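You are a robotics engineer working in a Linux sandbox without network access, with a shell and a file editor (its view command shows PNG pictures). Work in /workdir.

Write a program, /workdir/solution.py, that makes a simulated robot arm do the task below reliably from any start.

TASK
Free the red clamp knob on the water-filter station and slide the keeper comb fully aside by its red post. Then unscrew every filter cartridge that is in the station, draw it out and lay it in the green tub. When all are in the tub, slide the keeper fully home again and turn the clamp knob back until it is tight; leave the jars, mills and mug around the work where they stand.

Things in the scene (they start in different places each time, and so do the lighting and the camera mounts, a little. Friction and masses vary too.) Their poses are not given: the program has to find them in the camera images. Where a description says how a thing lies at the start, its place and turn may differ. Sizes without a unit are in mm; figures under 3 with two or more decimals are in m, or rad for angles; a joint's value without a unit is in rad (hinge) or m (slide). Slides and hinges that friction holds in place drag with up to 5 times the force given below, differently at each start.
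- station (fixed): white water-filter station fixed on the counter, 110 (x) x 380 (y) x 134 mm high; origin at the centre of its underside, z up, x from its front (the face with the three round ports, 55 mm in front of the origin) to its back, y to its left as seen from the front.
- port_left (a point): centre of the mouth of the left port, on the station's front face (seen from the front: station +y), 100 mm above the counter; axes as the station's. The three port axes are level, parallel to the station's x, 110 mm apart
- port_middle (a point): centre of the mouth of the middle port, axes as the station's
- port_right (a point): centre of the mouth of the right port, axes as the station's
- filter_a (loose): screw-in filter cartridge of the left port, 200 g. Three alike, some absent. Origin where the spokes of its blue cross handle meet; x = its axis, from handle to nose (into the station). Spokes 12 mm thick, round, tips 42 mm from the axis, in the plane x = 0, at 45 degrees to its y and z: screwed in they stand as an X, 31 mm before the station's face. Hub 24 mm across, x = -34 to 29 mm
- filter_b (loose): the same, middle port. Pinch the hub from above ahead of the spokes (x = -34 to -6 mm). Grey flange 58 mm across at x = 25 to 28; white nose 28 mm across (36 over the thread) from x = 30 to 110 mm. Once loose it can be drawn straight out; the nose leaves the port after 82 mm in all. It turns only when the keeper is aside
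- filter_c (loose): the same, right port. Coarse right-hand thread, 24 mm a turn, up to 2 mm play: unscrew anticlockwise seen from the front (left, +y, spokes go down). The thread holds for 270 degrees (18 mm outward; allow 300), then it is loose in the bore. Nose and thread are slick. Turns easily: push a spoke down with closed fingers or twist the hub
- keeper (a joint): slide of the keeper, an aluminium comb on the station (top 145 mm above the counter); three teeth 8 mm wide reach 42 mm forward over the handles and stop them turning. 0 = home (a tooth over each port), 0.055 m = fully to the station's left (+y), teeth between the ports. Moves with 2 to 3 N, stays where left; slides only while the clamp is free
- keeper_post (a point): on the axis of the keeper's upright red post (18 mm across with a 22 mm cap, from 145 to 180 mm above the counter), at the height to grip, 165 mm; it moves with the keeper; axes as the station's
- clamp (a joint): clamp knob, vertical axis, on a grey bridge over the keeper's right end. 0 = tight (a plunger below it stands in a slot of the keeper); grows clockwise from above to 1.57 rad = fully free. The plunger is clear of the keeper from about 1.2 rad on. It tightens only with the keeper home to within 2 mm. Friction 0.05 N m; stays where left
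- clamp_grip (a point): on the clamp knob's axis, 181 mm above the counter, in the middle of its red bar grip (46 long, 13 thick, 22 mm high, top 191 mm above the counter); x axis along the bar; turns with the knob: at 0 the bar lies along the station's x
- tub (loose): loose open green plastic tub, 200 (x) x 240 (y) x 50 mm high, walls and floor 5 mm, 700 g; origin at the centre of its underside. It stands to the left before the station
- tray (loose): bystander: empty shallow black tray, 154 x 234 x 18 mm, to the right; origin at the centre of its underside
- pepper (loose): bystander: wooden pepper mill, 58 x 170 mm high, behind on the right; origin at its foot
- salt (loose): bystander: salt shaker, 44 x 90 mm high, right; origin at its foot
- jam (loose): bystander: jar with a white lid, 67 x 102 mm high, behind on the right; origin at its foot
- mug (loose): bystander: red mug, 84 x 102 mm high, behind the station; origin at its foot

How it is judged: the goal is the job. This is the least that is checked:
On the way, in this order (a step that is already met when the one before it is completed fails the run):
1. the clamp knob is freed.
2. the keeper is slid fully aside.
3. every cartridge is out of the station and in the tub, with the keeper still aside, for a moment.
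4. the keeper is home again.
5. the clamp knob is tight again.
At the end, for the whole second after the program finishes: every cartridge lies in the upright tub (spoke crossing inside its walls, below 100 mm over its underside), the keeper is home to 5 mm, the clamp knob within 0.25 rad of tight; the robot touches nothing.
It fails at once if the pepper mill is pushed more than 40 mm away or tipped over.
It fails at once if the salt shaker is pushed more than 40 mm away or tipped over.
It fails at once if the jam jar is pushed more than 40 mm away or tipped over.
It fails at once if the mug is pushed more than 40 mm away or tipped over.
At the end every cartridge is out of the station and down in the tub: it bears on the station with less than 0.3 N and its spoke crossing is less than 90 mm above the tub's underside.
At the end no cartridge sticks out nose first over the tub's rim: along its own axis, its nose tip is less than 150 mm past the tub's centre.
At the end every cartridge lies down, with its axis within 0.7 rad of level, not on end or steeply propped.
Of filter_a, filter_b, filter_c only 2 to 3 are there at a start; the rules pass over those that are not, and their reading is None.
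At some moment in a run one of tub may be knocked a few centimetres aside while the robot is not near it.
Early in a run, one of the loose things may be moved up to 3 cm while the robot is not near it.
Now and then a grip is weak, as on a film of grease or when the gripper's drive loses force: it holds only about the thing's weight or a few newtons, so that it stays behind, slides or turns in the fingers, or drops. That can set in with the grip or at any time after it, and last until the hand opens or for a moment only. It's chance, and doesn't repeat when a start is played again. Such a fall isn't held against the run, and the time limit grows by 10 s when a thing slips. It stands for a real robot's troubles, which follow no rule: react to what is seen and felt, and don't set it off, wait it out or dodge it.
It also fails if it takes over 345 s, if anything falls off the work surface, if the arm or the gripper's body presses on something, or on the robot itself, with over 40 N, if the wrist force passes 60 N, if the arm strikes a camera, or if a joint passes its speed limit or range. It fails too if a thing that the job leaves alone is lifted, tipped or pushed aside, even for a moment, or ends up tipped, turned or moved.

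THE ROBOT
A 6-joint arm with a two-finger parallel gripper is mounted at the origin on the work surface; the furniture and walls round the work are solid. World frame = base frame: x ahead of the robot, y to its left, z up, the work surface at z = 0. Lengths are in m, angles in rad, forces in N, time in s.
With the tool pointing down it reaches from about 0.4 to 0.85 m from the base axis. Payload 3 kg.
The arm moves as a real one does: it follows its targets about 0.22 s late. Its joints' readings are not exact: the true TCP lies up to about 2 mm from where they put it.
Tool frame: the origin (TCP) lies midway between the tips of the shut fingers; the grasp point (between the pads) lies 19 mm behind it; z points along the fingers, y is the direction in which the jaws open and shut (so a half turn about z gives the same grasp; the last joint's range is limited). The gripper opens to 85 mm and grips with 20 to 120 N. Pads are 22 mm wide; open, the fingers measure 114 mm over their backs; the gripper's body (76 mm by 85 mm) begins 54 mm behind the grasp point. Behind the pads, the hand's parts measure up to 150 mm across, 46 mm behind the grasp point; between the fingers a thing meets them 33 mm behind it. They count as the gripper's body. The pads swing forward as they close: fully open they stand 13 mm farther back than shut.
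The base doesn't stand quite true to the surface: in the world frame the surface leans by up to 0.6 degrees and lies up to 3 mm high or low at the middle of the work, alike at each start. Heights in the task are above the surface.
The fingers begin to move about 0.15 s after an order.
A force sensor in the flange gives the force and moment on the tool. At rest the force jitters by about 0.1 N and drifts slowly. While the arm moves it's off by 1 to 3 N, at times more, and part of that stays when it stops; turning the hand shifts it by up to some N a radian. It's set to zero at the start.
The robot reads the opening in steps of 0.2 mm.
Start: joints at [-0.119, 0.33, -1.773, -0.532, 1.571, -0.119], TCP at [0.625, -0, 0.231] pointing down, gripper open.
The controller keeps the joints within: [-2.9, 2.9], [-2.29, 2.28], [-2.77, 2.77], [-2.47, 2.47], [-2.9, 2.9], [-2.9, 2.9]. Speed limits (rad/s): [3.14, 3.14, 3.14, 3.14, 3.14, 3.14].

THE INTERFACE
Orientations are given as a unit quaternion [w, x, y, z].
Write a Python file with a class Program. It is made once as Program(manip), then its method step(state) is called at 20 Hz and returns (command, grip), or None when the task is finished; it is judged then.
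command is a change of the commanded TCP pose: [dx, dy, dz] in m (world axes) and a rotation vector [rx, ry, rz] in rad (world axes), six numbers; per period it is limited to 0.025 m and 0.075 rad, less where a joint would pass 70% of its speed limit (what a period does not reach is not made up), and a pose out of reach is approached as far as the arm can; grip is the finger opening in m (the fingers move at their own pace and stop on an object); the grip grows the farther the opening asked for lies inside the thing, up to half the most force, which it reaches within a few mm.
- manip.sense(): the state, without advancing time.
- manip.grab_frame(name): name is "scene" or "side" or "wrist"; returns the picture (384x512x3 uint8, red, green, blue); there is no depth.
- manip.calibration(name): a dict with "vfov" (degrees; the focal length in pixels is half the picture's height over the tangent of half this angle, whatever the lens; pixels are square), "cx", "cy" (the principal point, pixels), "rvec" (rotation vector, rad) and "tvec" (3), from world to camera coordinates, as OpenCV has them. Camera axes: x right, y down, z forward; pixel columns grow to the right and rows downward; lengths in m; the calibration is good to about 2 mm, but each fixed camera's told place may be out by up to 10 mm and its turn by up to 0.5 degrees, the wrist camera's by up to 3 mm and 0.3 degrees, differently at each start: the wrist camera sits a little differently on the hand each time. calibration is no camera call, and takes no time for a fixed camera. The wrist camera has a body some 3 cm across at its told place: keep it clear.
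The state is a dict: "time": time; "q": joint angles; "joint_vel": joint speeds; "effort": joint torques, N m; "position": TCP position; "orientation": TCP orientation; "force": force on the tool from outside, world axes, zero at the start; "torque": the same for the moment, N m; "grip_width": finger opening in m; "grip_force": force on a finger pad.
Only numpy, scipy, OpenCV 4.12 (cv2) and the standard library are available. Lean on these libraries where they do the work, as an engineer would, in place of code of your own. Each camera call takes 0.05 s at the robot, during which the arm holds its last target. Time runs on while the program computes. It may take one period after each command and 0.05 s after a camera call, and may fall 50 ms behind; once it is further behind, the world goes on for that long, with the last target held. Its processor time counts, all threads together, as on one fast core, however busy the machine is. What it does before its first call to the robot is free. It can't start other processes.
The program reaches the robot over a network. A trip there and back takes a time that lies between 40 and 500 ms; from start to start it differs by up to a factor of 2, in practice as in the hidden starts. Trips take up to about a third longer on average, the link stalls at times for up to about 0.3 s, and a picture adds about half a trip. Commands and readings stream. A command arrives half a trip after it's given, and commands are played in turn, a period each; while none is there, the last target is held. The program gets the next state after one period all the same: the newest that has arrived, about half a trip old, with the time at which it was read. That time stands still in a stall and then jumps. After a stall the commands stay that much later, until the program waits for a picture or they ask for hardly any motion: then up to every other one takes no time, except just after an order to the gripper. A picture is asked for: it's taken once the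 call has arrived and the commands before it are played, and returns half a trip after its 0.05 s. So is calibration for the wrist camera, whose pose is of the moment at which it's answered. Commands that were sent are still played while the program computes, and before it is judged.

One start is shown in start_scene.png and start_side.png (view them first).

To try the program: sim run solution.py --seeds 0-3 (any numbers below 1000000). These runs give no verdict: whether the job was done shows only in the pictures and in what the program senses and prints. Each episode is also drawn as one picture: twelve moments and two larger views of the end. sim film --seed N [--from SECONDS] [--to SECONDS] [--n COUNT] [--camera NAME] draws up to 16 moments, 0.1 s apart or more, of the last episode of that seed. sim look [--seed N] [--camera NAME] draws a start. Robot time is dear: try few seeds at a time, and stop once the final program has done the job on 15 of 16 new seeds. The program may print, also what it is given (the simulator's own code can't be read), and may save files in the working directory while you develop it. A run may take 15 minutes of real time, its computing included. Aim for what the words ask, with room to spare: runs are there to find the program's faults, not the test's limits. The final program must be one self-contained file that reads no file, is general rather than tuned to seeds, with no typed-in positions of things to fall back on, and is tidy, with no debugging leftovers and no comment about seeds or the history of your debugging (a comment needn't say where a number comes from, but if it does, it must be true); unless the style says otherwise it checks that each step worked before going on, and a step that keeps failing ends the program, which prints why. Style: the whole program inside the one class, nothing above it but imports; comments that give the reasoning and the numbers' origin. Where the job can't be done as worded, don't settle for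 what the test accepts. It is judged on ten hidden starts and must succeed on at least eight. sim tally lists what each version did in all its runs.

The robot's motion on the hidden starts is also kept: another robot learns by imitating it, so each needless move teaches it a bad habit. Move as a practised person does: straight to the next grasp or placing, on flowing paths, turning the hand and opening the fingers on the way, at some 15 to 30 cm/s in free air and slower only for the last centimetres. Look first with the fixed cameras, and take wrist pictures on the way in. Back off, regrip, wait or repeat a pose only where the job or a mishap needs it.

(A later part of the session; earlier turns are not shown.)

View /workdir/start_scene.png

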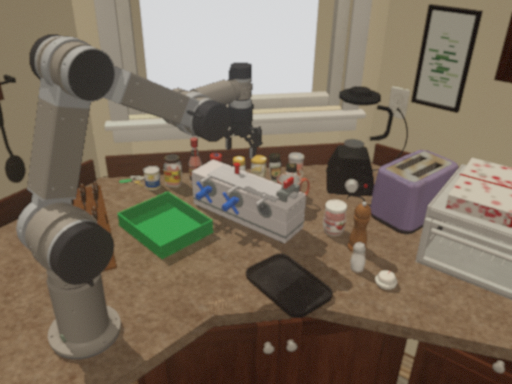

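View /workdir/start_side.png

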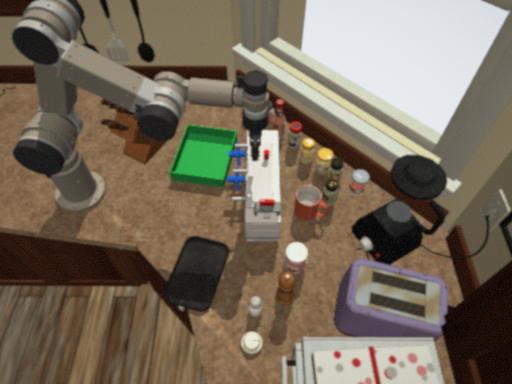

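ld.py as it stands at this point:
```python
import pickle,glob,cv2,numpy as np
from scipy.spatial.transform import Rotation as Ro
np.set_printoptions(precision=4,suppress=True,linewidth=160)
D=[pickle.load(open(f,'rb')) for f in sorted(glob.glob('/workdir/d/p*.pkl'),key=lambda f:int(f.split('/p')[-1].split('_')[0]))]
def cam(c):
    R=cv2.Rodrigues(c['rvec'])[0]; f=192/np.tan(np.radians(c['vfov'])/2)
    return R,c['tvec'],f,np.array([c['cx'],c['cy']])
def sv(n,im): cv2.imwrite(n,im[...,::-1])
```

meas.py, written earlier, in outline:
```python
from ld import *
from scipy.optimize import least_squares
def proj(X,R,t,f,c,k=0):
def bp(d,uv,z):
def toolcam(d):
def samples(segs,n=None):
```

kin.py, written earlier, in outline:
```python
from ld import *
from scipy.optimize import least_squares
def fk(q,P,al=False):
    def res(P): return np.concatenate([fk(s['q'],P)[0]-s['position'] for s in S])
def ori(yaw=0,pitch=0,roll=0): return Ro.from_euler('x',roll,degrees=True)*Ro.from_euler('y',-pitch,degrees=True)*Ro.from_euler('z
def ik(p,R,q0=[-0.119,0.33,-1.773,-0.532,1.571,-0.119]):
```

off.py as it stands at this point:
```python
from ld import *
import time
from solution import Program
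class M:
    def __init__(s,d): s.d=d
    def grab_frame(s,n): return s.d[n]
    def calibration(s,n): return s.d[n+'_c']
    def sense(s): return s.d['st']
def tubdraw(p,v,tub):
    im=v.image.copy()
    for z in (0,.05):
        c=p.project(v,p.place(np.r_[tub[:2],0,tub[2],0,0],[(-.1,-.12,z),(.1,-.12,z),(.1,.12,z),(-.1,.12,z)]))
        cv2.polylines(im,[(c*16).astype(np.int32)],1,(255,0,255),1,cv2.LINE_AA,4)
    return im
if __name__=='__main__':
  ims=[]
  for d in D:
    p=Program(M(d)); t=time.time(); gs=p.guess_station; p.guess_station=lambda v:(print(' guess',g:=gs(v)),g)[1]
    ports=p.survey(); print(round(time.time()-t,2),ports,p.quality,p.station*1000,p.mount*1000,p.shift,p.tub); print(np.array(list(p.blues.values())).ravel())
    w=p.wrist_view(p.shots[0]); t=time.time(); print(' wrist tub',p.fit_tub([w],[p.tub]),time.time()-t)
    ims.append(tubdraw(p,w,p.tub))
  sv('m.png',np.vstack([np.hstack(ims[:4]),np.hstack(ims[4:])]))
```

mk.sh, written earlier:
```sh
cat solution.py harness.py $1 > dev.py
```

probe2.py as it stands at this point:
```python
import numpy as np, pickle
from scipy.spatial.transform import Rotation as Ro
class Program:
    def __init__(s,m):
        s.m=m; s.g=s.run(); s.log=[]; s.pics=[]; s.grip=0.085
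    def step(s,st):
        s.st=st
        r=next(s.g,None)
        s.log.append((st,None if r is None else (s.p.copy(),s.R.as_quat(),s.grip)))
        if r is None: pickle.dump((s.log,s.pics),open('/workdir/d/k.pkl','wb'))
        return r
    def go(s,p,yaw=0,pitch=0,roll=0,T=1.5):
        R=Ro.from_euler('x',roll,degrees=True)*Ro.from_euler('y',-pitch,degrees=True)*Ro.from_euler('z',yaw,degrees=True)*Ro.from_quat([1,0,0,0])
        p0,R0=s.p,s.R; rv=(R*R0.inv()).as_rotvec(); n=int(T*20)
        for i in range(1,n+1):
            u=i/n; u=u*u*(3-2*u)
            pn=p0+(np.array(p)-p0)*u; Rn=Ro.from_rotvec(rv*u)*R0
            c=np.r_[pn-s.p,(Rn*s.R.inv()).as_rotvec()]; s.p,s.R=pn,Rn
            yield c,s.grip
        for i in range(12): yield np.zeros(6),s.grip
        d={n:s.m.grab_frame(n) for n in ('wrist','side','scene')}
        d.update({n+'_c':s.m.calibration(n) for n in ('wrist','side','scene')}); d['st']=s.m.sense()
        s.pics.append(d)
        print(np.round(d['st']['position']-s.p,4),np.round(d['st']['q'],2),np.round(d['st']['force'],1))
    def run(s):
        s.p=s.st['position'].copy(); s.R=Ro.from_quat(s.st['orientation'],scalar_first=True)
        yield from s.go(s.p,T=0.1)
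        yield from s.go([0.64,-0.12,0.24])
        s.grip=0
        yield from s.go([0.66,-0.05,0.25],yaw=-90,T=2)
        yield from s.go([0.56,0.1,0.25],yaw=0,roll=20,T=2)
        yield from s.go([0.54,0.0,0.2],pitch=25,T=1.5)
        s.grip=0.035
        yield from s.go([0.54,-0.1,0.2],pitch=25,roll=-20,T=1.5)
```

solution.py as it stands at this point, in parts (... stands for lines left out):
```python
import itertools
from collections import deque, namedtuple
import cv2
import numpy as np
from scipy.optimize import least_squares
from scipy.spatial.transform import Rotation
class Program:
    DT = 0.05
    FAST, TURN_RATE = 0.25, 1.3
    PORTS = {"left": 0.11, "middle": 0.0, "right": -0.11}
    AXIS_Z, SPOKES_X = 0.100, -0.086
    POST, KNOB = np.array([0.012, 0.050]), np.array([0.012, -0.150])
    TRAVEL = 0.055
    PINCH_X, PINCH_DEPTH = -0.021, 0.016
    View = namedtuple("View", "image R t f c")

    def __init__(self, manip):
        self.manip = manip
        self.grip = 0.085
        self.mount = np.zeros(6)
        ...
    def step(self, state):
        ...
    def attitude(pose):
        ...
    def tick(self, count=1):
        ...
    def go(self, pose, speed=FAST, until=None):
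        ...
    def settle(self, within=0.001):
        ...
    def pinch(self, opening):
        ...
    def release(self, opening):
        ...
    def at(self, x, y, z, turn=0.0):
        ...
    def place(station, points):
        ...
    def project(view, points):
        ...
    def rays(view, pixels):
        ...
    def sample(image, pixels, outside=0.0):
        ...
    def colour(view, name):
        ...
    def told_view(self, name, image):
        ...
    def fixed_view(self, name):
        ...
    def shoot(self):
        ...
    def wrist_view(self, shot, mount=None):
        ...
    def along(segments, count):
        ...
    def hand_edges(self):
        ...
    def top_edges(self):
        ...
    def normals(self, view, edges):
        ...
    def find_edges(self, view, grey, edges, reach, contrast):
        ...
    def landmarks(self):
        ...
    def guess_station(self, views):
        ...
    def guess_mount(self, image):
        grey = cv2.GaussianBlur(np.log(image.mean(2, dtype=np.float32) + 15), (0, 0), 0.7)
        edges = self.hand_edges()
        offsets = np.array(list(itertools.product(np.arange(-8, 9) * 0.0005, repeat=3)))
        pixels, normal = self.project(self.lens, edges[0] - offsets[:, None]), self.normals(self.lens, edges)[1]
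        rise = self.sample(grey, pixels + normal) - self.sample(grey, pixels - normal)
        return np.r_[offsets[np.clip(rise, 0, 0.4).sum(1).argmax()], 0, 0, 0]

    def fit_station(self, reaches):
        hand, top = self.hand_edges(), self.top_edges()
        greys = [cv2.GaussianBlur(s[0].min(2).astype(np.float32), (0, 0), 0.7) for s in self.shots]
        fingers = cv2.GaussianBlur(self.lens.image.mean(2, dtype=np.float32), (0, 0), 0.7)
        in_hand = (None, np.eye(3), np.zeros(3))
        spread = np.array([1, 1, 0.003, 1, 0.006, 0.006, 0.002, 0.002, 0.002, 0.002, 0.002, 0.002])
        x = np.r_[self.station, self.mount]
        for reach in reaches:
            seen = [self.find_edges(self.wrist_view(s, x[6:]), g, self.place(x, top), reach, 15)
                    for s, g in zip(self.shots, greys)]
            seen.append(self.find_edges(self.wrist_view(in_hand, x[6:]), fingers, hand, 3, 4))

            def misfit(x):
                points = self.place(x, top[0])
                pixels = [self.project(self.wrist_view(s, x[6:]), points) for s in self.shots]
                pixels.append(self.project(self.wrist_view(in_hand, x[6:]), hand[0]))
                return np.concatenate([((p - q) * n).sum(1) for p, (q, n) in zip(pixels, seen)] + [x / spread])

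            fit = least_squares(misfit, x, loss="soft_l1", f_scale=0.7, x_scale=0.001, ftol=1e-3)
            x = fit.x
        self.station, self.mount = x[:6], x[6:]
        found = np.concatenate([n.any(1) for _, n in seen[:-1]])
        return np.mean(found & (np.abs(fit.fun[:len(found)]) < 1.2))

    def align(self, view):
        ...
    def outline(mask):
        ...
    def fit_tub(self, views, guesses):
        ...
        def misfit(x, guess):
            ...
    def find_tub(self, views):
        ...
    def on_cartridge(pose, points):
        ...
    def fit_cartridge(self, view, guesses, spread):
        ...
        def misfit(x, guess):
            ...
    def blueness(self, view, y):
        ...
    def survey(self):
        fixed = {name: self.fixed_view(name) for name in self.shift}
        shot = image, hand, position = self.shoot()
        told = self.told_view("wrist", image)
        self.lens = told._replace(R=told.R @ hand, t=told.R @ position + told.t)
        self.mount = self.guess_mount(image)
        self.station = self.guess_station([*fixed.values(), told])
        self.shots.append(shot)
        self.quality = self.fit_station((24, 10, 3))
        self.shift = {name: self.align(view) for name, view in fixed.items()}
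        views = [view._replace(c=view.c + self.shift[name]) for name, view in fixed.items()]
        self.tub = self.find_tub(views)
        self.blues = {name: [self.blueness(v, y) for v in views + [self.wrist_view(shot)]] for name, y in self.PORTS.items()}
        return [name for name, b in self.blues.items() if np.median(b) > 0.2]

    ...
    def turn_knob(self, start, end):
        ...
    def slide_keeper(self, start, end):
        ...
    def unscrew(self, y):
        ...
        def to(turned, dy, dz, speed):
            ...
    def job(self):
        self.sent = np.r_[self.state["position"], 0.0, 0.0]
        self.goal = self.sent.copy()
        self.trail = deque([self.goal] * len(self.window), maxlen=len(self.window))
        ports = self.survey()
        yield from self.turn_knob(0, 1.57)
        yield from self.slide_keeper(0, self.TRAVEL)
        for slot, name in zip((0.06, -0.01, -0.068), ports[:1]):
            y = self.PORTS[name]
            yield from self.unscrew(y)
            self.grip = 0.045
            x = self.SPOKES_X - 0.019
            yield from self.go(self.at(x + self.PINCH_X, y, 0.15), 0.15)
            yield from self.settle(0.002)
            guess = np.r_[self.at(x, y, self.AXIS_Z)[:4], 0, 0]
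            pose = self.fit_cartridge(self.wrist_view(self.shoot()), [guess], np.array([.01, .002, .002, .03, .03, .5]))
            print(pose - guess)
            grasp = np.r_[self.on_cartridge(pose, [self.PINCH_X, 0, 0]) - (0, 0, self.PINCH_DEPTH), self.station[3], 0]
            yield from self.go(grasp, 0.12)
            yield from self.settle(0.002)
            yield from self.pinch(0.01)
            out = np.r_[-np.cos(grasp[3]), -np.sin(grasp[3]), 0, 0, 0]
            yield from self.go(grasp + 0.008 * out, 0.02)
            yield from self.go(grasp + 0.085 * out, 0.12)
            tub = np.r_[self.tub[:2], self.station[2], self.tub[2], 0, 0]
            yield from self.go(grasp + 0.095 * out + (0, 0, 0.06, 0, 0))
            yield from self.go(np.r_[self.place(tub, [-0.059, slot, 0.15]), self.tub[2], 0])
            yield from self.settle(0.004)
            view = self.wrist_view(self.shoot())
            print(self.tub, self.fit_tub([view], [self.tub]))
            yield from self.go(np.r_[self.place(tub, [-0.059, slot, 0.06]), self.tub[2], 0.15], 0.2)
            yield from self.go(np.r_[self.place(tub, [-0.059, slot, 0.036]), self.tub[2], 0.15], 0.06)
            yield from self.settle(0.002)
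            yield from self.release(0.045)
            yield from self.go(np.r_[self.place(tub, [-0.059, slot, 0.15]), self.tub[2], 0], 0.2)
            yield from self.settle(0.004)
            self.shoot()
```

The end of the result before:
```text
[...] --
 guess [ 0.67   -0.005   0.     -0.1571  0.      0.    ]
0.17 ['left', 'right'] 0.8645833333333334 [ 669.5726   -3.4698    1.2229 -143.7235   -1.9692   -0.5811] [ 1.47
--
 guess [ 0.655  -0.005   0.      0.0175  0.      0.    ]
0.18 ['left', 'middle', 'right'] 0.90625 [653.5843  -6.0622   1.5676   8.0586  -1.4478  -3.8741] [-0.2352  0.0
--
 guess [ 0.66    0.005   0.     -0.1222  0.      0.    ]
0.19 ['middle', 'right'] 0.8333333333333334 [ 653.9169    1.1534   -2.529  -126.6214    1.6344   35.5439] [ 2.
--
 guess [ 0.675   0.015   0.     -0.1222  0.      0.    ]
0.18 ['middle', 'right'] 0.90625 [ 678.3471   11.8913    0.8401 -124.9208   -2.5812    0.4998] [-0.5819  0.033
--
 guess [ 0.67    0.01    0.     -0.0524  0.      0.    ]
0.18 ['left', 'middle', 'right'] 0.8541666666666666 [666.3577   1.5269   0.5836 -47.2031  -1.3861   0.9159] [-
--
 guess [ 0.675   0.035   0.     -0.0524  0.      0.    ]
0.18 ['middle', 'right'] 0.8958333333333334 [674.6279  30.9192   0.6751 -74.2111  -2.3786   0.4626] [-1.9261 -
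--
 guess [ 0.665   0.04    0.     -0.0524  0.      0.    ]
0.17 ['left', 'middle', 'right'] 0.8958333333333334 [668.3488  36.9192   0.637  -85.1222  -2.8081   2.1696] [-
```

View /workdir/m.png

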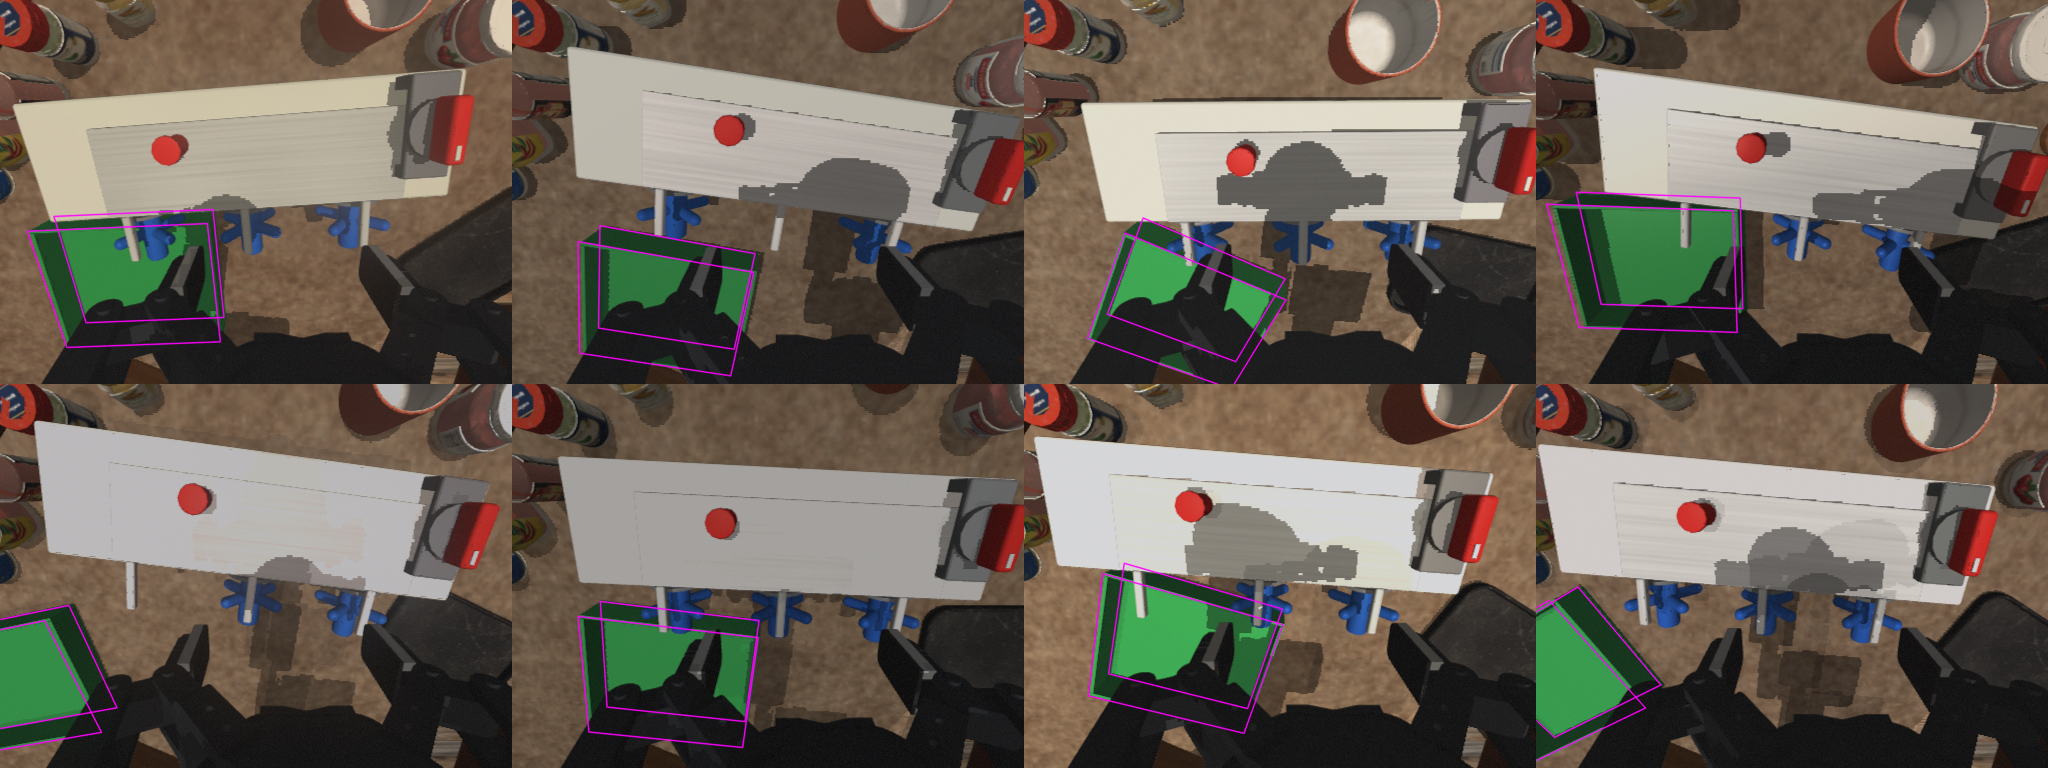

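```bash
cd /workdir; python3 - <<'E'
s=open('probe2.py').read()
i=s.index("        yield from s.go(s.p,T=0.1)")
s=s[:i]+"""        yield from s.go([0.55,-0.25,0.3],T=1.5)
        yield from s.go([0.42,0.15,0.3],T=2.5,pitch=-20,yaw=60)
        yield from s.go([0.36,0.32,0.3],T=1.5,pitch=-20,yaw=100)
"""
open('probe3.py','w').write(s.replace('k.pkl','k3.pkl'))
E
sim run probe3.py --seeds 3;python3 -c "
from ld import *
log,P=pickle.load(open('d/k3.pkl','rb'))
r=lambda im,f:cv2.resize(im,None,fx=f,fy=f,interpolation=cv2.INTER_CUBIC)
sv('m.png',np.vstack([np.hstack([r(P[1]['wrist'],2),r(P[2]['wrist'],2)]),np.hstack([r(P[0]['side'][50:178,60:188],8),r(P[0]['scene'][160:288,30:158],8)])]))"
```

View /workdir/m.png

```text
seed 3: ran (10.44 s)
  peaks (forces smoothed over 0.04 s; joint_speed as a share of its limit): {'wrist_N': 0.87, 'joint_speed': 0.14}
  printed:
    [ 0.0002 -0.0001  0.0008] [-0.55  0.19 -1.71 -0.34  1.57 -0.55] [-0.  -0.2 -1. ]
    [ 0.0002 -0.      0.0006] [ 0.15 -0.04 -1.76  0.2   1.62 -0.91] [-0.5  0.2 -0.4]
    [ 0.0002 -0.      0.0006] [ 0.49  0.02 -1.72  0.14  1.73 -1.28] [-2.2 -0.  -0.6]
seed 3 drawn, picture: /workdir/pics/film_10_3.png
1 run
```

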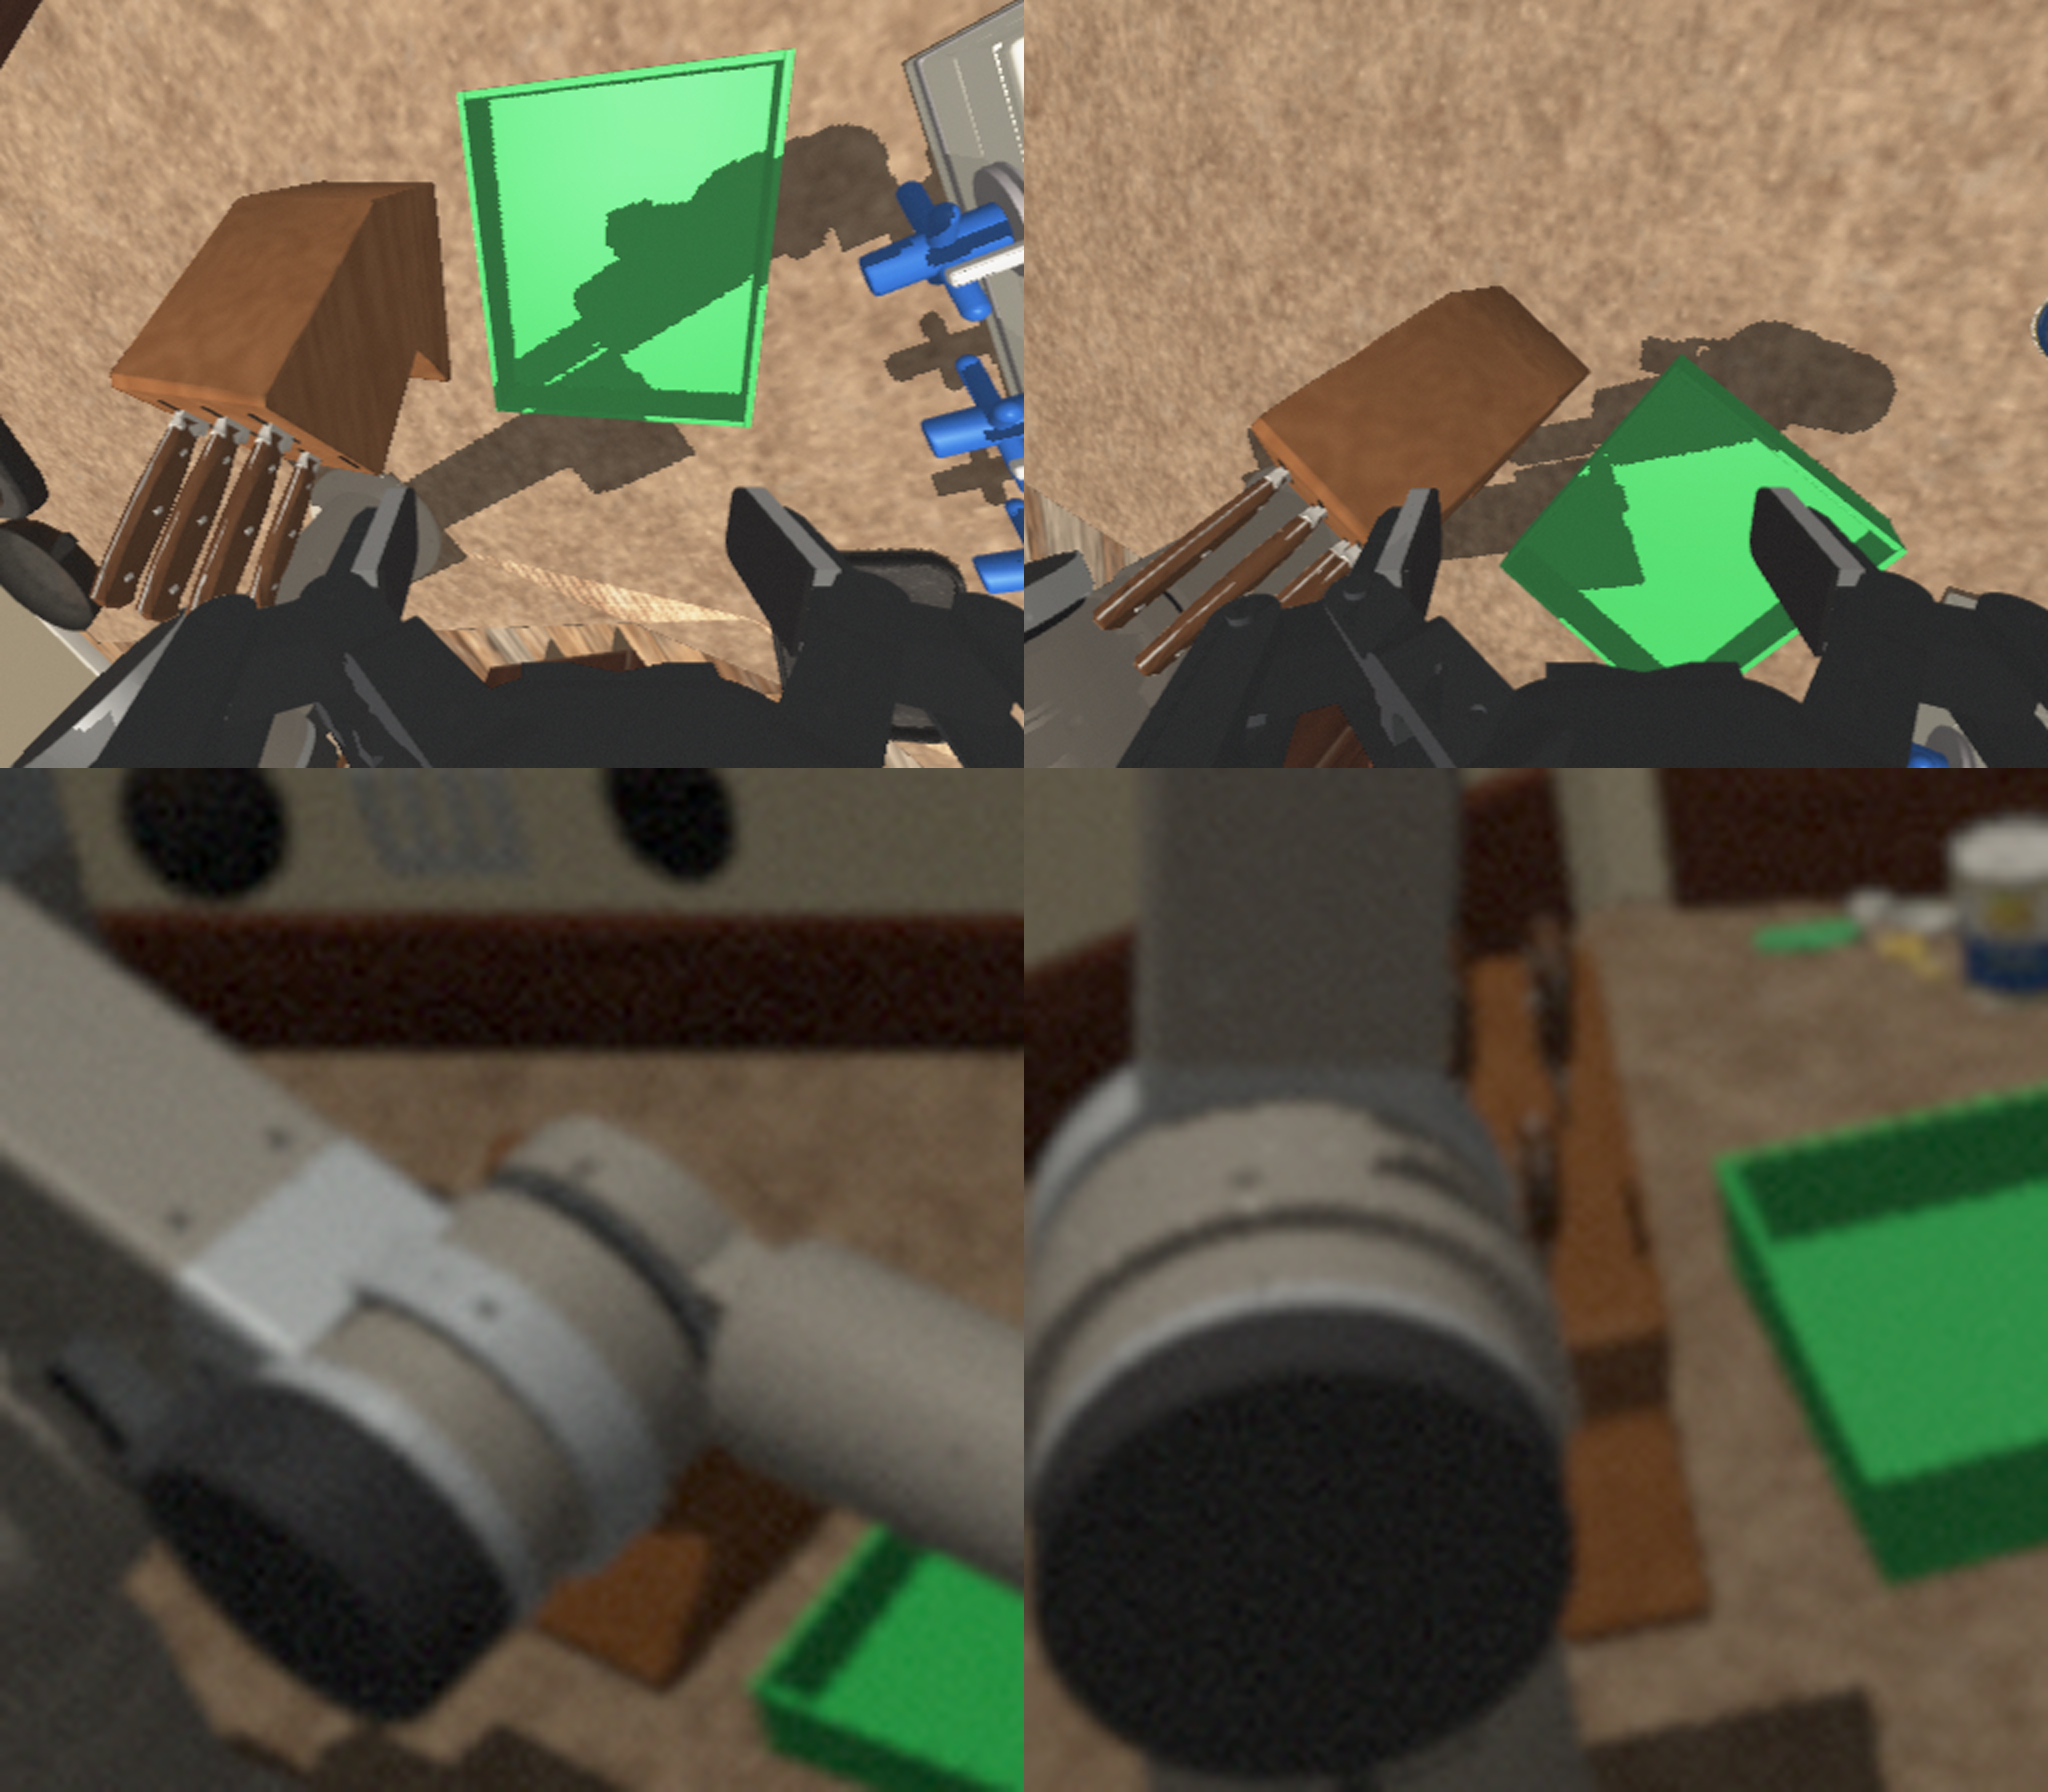

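```bash
cd /workdir; python3 -c "
from meas import *
from kin import ik,fk,P as PP
log,P=pickle.load(open('d/k3.pkl','rb'))
def tri(a,b):
    a=np.array(a)/2;b=(np.array(b)-(1024,0))/2
    r=least_squares(lambda X:np.r_[proj(X[None],*cam(P[1]['wrist_c']))[0]-a,proj(X[None],*cam(P[2]['wrist_c']))[0]-b],[.2,.2,.1]);return r.x,r.fun.round(1)
print(tri((113,378),(1253,430)),tri((97,598),(1097,615)),tri((142,612),(1137,660)),tri((374,202),(1588,371)),tri((240,198),(1455,292)))
R,t,f,c=cam(P[1]['wrist_c']);o=-R.T@t
for uv,z in (((268,402),.2),((449,380),0),((434,184),0),((380,474),.13),((195,610),.26)):
  r=R.T@np.r_[(np.array(uv)/2-c)/f,1];print(o+r*(z-o[2])/r[2])
for p,yaw in (([.34,.23,.036],0),([.39,.25,.036],-25),([.36,.33,.036],12),([.34,.41,.036],25),([.40,.30,.036],25)):
  for pitch in (10,15,25):
    R=Ro.from_euler('ZY',[yaw,pitch],degrees=True)*Ro.from_quat([1,0,0,0])
    q,e=ik(p,R); A=fk(q,PP,1)[2]; print(p,pitch,A[2],A[2]+.11*np.array([-np.sin(q[0]),np.cos(q[0]),0]),A[3])
"
```

```text
(array([0.1695, 0.2598, 0.2378]), array([-0.8,  1.6,  1.4, -0.8])) (array([0.1323, 0.1654, 0.299 ]), array([ 0., -0., -0.,  0.])) (array([0.158 , 0.1489, 0.2983]), array([ 0.1, -0.1, -0.1,  0.1])) (array([0.2959, 0.2851, 0.0801]), array([ 4.5, -8.7, -9.8,  4.2])) (array([0.2061, 0.3305, 0.1028]), array([ 0.7, -1.4, -1.4,  0.6]))
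[0.2166 0.2046 0.2   ]
[0.1998 0.1203 0.    ]
[0.2917 0.276  0.    ]
[0.1848 0.1063 0.13  ]
[0.1142 0.1158 0.26  ]
[0.34, 0.23, 0.036] 10 [0.1938 0.0767 0.297 ] [0.1534 0.179  0.297 ] [0.3794 0.23   0.2595]
[0.34, 0.23, 0.036] 15 [0.2144 0.081  0.3116] [0.1756 0.1839 0.3116] [0.3987 0.23   0.2552]
[0.34, 0.23, 0.036] 25 [0.2597 0.0902 0.3352] [0.2236 0.1941 0.3352] [0.4359 0.23   0.2416]
[0.39, 0.25, 0.036] 10 [0.2346 0.0851 0.2882] [0.1971 0.1885 0.2882] [0.4257 0.2333 0.2595]
[0.39, 0.25, 0.036] 15 [0.2504 0.0831 0.2995] [0.2158 0.1875 0.2995] [0.4432 0.2252 0.2552]
[0.39, 0.25, 0.036] 25 [0.2861 0.0795 0.3192] [0.2566 0.1854 0.3192] [0.4769 0.2095 0.2416]
[0.36, 0.33, 0.036] 10 [0.2443 0.1536 0.2973] [0.1857 0.2467 0.2973] [0.3985 0.3382 0.2595]
[0.36, 0.33, 0.036] 15 [0.2642 0.1616 0.312 ] [0.2069 0.2554 0.312 ] [0.4174 0.3422 0.2552]
[0.36, 0.33, 0.036] 25 [0.3078 0.1791 0.3356] [0.2525 0.2742 0.3356] [0.4538 0.3499 0.2416]
[0.34, 0.41, 0.036] 10 [0.2522 0.2203 0.2982] [0.1799 0.3031 0.2982] [0.3757 0.4267 0.2595]
[0.34, 0.41, 0.036] 15 [0.271  0.2323 0.3131] [0.1994 0.3158 0.3131] [0.3932 0.4348 0.2552]
[0.34, 0.41, 0.036] 25 [0.3115 0.2584 0.337 ] [0.2413 0.3431 0.337 ] [0.4269 0.4505 0.2416]
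[0.4, 0.3, 0.036] 10 [0.2691 0.1436 0.2997] [0.2173 0.2407 0.2997] [0.4357 0.3167 0.2595]
[0.4, 0.3, 0.036] 15 [0.2901 0.1541 0.3151] [0.2385 0.2513 0.3151] [0.4532 0.3248 0.2552]
[0.4, 0.3, 0.036] 25 [0.3355 0.1768 0.3396] [0.2842 0.2741 0.3396] [0.4869 0.3405 0.2416]
```

```bash
cd /workdir; cat > clr.py <<'E'
from meas import *
from kin import ik,fk,P as PP
def armpts(q):
    A=fk(q,PP,1)[2]; lat=np.array([-np.sin(q[0]),np.cos(q[0]),0]); rad=np.array([np.cos(q[0]),np.sin(q[0]),0]); th=np.linspace(0,6.283,24)
    ring=lambda c,r:c+r*(np.cos(th)[:,None]*rad+np.sin(th)[:,None]*[0,0,1])
    return [ring(A[2]+lat*l,r) for l,r in ((-.055,.052),(-.01,.055),(.03,.055),(.05,.042),(.11,.04))]
if __name__=='__main__':
    log,P=pickle.load(open('d/k3.pkl','rb'));ims=[]
    for d in (P[0],P[2],PK[4]):
        im=cv2.resize(d['side'],None,fx=4,fy=4,interpolation=cv2.INTER_CUBIC)
        for r in armpts(d['st']['q']): cv2.polylines(im,[(proj(r,*cam(d['side_c']))*4).astype(np.int32)],1,(255,0,0))
        ims.append(im[100:800,300:950])
    sv('m.png',np.hstack(ims))
    K=np.concatenate([np.linspace((x,y,.3),(x+.035,y+.07,.215),8) for x,y in ((.132,.165),(.158,.149),(.184,.133))]+[np.linspace((.17,.26,.238),(.238,.22,.238),6)])
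    def clear(q):
        A=fk(q,PP,1)[2]; lat=np.array([-np.sin(q[0]),np.cos(q[0]),0]); d=K-A[2]; l=d@lat; r=np.linalg.norm(d-l[:,None]*lat,axis=1)
        f=lambda a,b,R:np.where((l>a)&(l<b),r-R,np.hypot(np.maximum(r-R,0),np.maximum(a-l,l-b)))
        return min(f(-.055,.03,.055).min(),f(.03,.115,.042).min())-.008
    for tub in ([.4521,.1926,.047],[.41,.17,-.2],[.40,.159,-.46],[.48,.21,-.03],[.412,.39,.21],[.43,.16,-.13],[.42,.385,.5],[.40,.28,0],[.38,.17,-.3],[.39,.37,0]):
      for slot in (.06,-.01,-.068):
        p=np.r_[tub[:2]+Ro.from_euler('z',tub[2]).apply([-.052,slot,0])[:2],0];o=[]
        for pitch in (10,15,20,25,30):
            a=np.radians(pitch); p[2]=.007+max(.042*np.cos(a)+.023*np.sin(a),.133*np.sin(a)+.014*np.cos(a))-.013
            q,e=ik(p,Ro.from_euler('ZY',[tub[2],a])*Ro.from_quat([1,0,0,0])); o.append('%4d/%3d'%(clear(q)*1000,1000*np.linalg.norm(fk(q,PP,1)[2][2]-[0,0,.2755])))
        print(tub,slot,round(np.hypot(*p[:2]),3),*o)
E
python3 clr.py
```

View /workdir/m.png

```text
[0.4521, 0.1926, 0.047] 0.06 0.469   -8/271   20/294   50/321   79/349  109/378
[0.4521, 0.1926, 0.047] -0.01 0.439  -21/243    7/268   41/296   74/326  106/356
[0.4521, 0.1926, 0.047] -0.068 0.421  -22/226    5/252   38/282   72/312  104/343
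[0.41, 0.17, -0.2] 0.06 0.441  -37/236  -12/256   17/279   47/305   77/332
[0.41, 0.17, -0.2] -0.01 0.396  -43/193  -32/216    0/242   31/271   62/300
[0.41, 0.17, -0.2] -0.068 0.364   -5/164   -2/189    0/218   27/248   58/278
[0.4, 0.159, -0.46] 0.06 0.447  -40/233  -19/249    6/268   33/289   60/311
[0.4, 0.159, -0.46] -0.01 0.39  -41/179  -35/197  -16/219   11/244   39/269
[0.4, 0.159, -0.46] -0.068 0.345    8/138    0/159    4/184   14/212   38/240
[0.48, 0.21, -0.03] 0.06 0.508   11/308   33/330   63/355   94/382  123/410
[0.48, 0.21, -0.03] -0.01 0.473    3/275   32/299   65/326   97/354  127/384
[0.48, 0.21, -0.03] -0.068 0.45   -2/253   25/278   58/307   91/336  123/367
[0.412, 0.39, 0.21] 0.06 0.56    5/357   29/377   59/400   89/425  118/452
[0.412, 0.39, 0.21] -0.01 0.518    5/318   21/340   49/365   78/392  106/420
[0.412, 0.39, 0.21] -0.068 0.488   -6/290   18/314   50/340   83/369  110/398
[0.43, 0.16, -0.13] 0.06 0.448  -27/245    0/267   31/292   62/319   92/347
[0.43, 0.16, -0.13] -0.01 0.408  -46/209  -18/233   15/261   48/290   80/319
[0.43, 0.16, -0.13] -0.068 0.383    0/186    2/211   14/240   46/271   78/302
[0.42, 0.385, 0.5] 0.06 0.538    3/342   28/366   60/394   92/422  122/452
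[0.42, 0.385, 0.5] -0.01 0.517   12/322   29/348   58/376   88/405  117/435
[0.42, 0.385, 0.5] -0.068 0.506   15/312   35/338   66/366   97/396  125/427
[0.4, 0.28, 0] 0.06 0.487  -22/281    1/300   31/323   61/348   90/374
[0.4, 0.28, 0] -0.01 0.44  -37/238  -12/260   13/285   40/312   70/340
[0.4, 0.28, 0] -0.068 0.407  -41/208  -28/231    4/259   36/288   68/317
[0.38, 0.17, -0.3] 0.06 0.424  -42/214  -34/232   -5/253   23/277   51/302
[0.38, 0.17, -0.3] -0.01 0.372  -25/165  -35/186  -13/211   10/238   37/266
[0.38, 0.17, -0.3] -0.068 0.333    9/130    0/153    0/181   14/211   37/241
[0.39, 0.37, 0] 0.06 0.547   -6/337   12/354   39/374   65/395   91/418
[0.39, 0.37, 0] -0.01 0.494  -19/287    4/306   33/328   61/351   85/377
[0.39, 0.37, 0] -0.068 0.453  -40/249  -18/269   10/294   40/319   70/347
```

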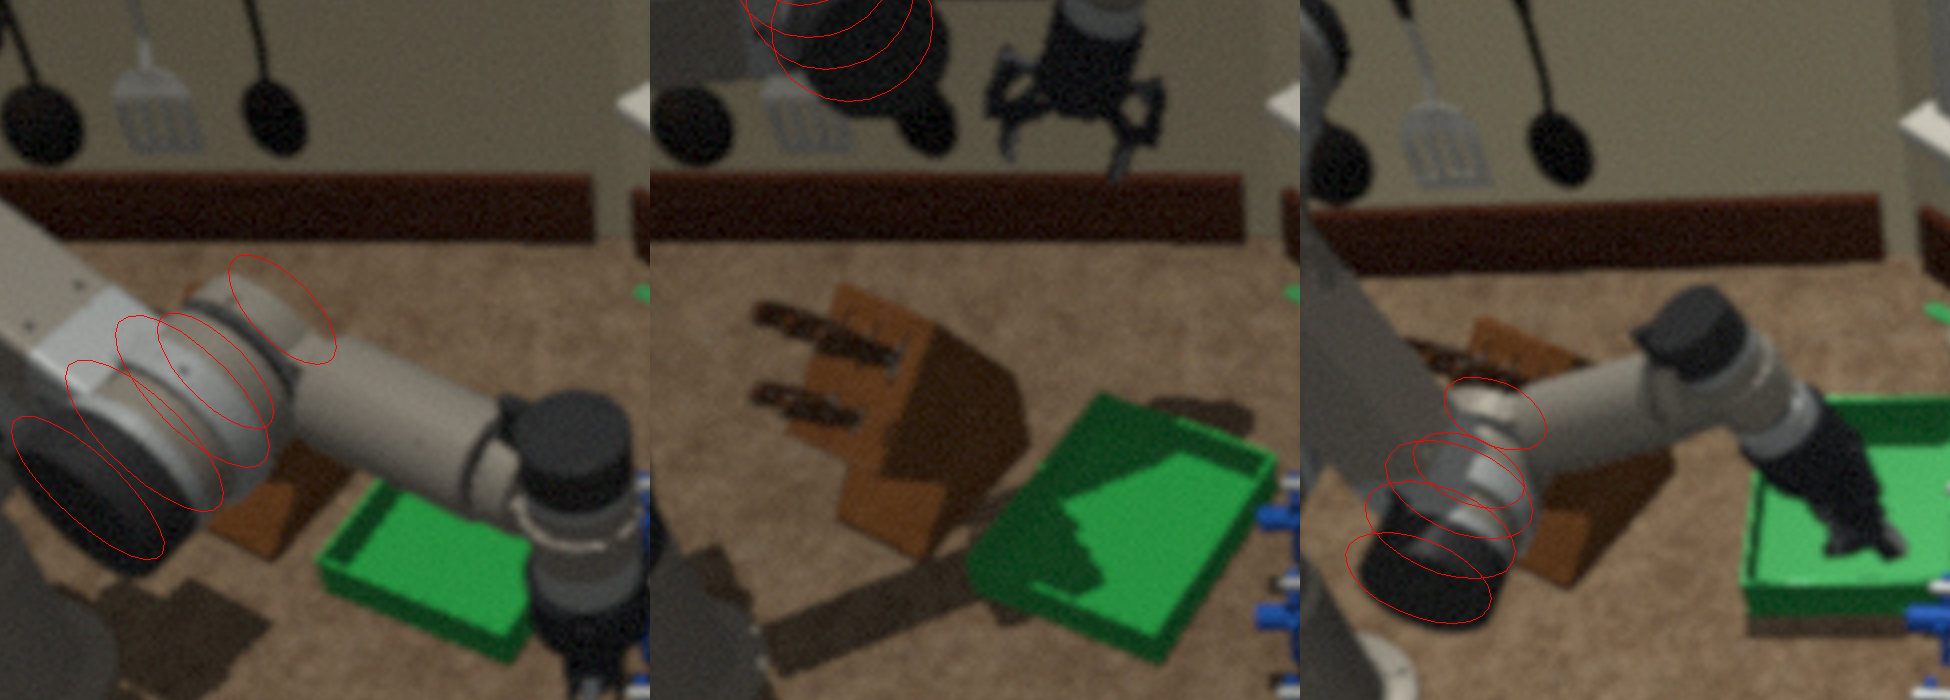

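```bash
cd /workdir; python3 - <<'E'
s=open('solution.py').read()
a=s.index("    def fit_station"); b=s.index("    def align")
s=s[:a]+'''    def fit_station(self, shot):
        hand, top = self.hand_edges(), self.top_edges()
        image = cv2.GaussianBlur(shot[0].astype(np.float32), (0, 0), 0.7)
        pale, bright = 200 * image.min(2) / (image.max(2) + 5), image.min(2)
        in_hand = (None, np.eye(3), np.zeros(3))
        x = np.r_[self.station, self.mount]
        spread = np.array([1, 1, 0.002, 1, 0.004, 0.004, 0.002, 0.002, 0.002, 0.002, 0.002, 0.002])
        for reach, grey, loss in ((24, pale, "soft_l1"), (8, pale, "cauchy"), (3, bright, "cauchy")):
            seen = [self.find_edges(self.wrist_view(shot, x[6:]), grey, self.place(x, top), reach, 15),
                    self.find_edges(self.wrist_view(in_hand, x[6:]), image.mean(2), hand, 3, 4)]

            def misfit(x):
                pixels = [self.project(self.wrist_view(shot, x[6:]), self.place(x, top[0])),
                          self.project(self.wrist_view(in_hand, x[6:]), hand[0])]
                errors = [((p - q) * n).sum(1) for p, (q, n) in zip(pixels, seen)]
                return np.concatenate(errors + [np.tile(x / spread / 5, 25)])

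            fit = least_squares(misfit, x, loss=loss, x_scale=0.001, ftol=1e-4)
            x = fit.x
        self.station, self.mount = x[:6], x[6:]
        found = seen[0][1].any(1)
        return np.mean(found & (np.abs(fit.fun[:len(found)]) < 1.2))

'''+s[b:]
s=s.replace("self.quality = self.fit_station((24, 10, 3))","self.quality = self.fit_station(shot)")
s=s.replace("[-0.059, slot, 0.15]), self.tub[2], 0])\n            yield from self.settle(0.004)\n            view","[-0.052, slot, 0.16]), self.tub[2], 0.45])\n            yield from self.settle(0.004)\n            view")
s=s.replace("[-0.059, slot, 0.06]), self.tub[2], 0.15]","[-0.052, slot, 0.075]), self.tub[2], 0.45]").replace("[-0.059, slot, 0.036]), self.tub[2], 0.15], 0.06","[-0.059, slot, 0.044]), self.tub[2], 0.45], 0.04").replace("[-0.059, slot, 0.15]), self.tub[2], 0], 0.2","[-0.02, slot, 0.15]), self.tub[2], 0.3], 0.2")
s=s.replace("-0.021, 0.016","-0.022, 0.014")
open('solution.py','w').write(s)
E
python3 off.py | grep -A1 guess | grep -v guess| cut -c1-170; sh mk.sh; sim run dev.py --seeds 2
```

```text
0.23 ['left', 'middle', 'right'] 0.90625 [665.6033  27.7454   0.7635  73.5613  -0.5699   0.6083] [ 1.0274  2.0557  0.1366 -0.955   0.1346  0.2387] {'scene': array([ 1. , 
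--
0.2 ['left', 'right'] 0.8645833333333334 [ 669.503    -3.3758    1.2087 -144.0397   -1.1605   -0.4573] [ 1.4753 -0.9042  0.485  -1.1616 -0.0273  0.8761] {'scene': array([
--
0.2 ['left', 'middle', 'right'] 0.90625 [653.2996  -6.0016   1.5053   8.183   -1.1648  -1.908 ] [-0.2345  0.0191  0.8754 -0.4439 -0.4786  0.4679] {'scene': array([-0.5,  
--
0.2 ['middle', 'right'] 0.84375 [ 658.4098   -2.291     1.095  -125.6538   -4.0596   -0.3843] [ 2.2832 -0.0905 -0.6894  1.5982 -0.2517 -0.2307] {'scene': array([-2.5, -1.
--
0.19 ['middle', 'right'] 0.90625 [ 678.3227   11.959     0.7365 -124.9839   -1.8024    0.4324] [-0.5968  0.0554 -2.4817 -0.6876 -0.301   0.5521] {'scene': array([-2. ,  0
--
0.19 ['left', 'middle', 'right'] 0.90625 [666.6289   0.9592   1.2782 -47.0341  -1.4216  -1.2389] [-0.0904 -0.7863  1.738  -0.5165 -0.2269  0.6542] {'scene': array([-1. , 
--
0.19 ['middle', 'right'] 0.90625 [674.5988  30.9014   0.629  -74.3405  -1.5372   0.3757] [-1.9288 -0.4878 -1.4653  0.2302 -0.3221  0.1026] {'scene': array([-0.5,  0. ]), 
--
0.21 ['left', 'middle', 'right'] 0.6458333333333334 [670.4097  58.7287   0.2723 -85.3122  -2.371    0.1464] [-0.1629  1.0017  0.4197  0.0004  0.0929  0.1012] {'scene': ar
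seed 2: stopped at 14.38 s: the force at the wrist passed 60 N (14.38 s, 0.24 s of it while the program computed)
  peaks (forces smoothed over 0.04 s; joint_speed as a share of its limit): {'wrist_N': 61.06, 'joint_speed': 0.4}
seed 2 drawn, picture: /workdir/pics/film_11_2.png
1 run
```

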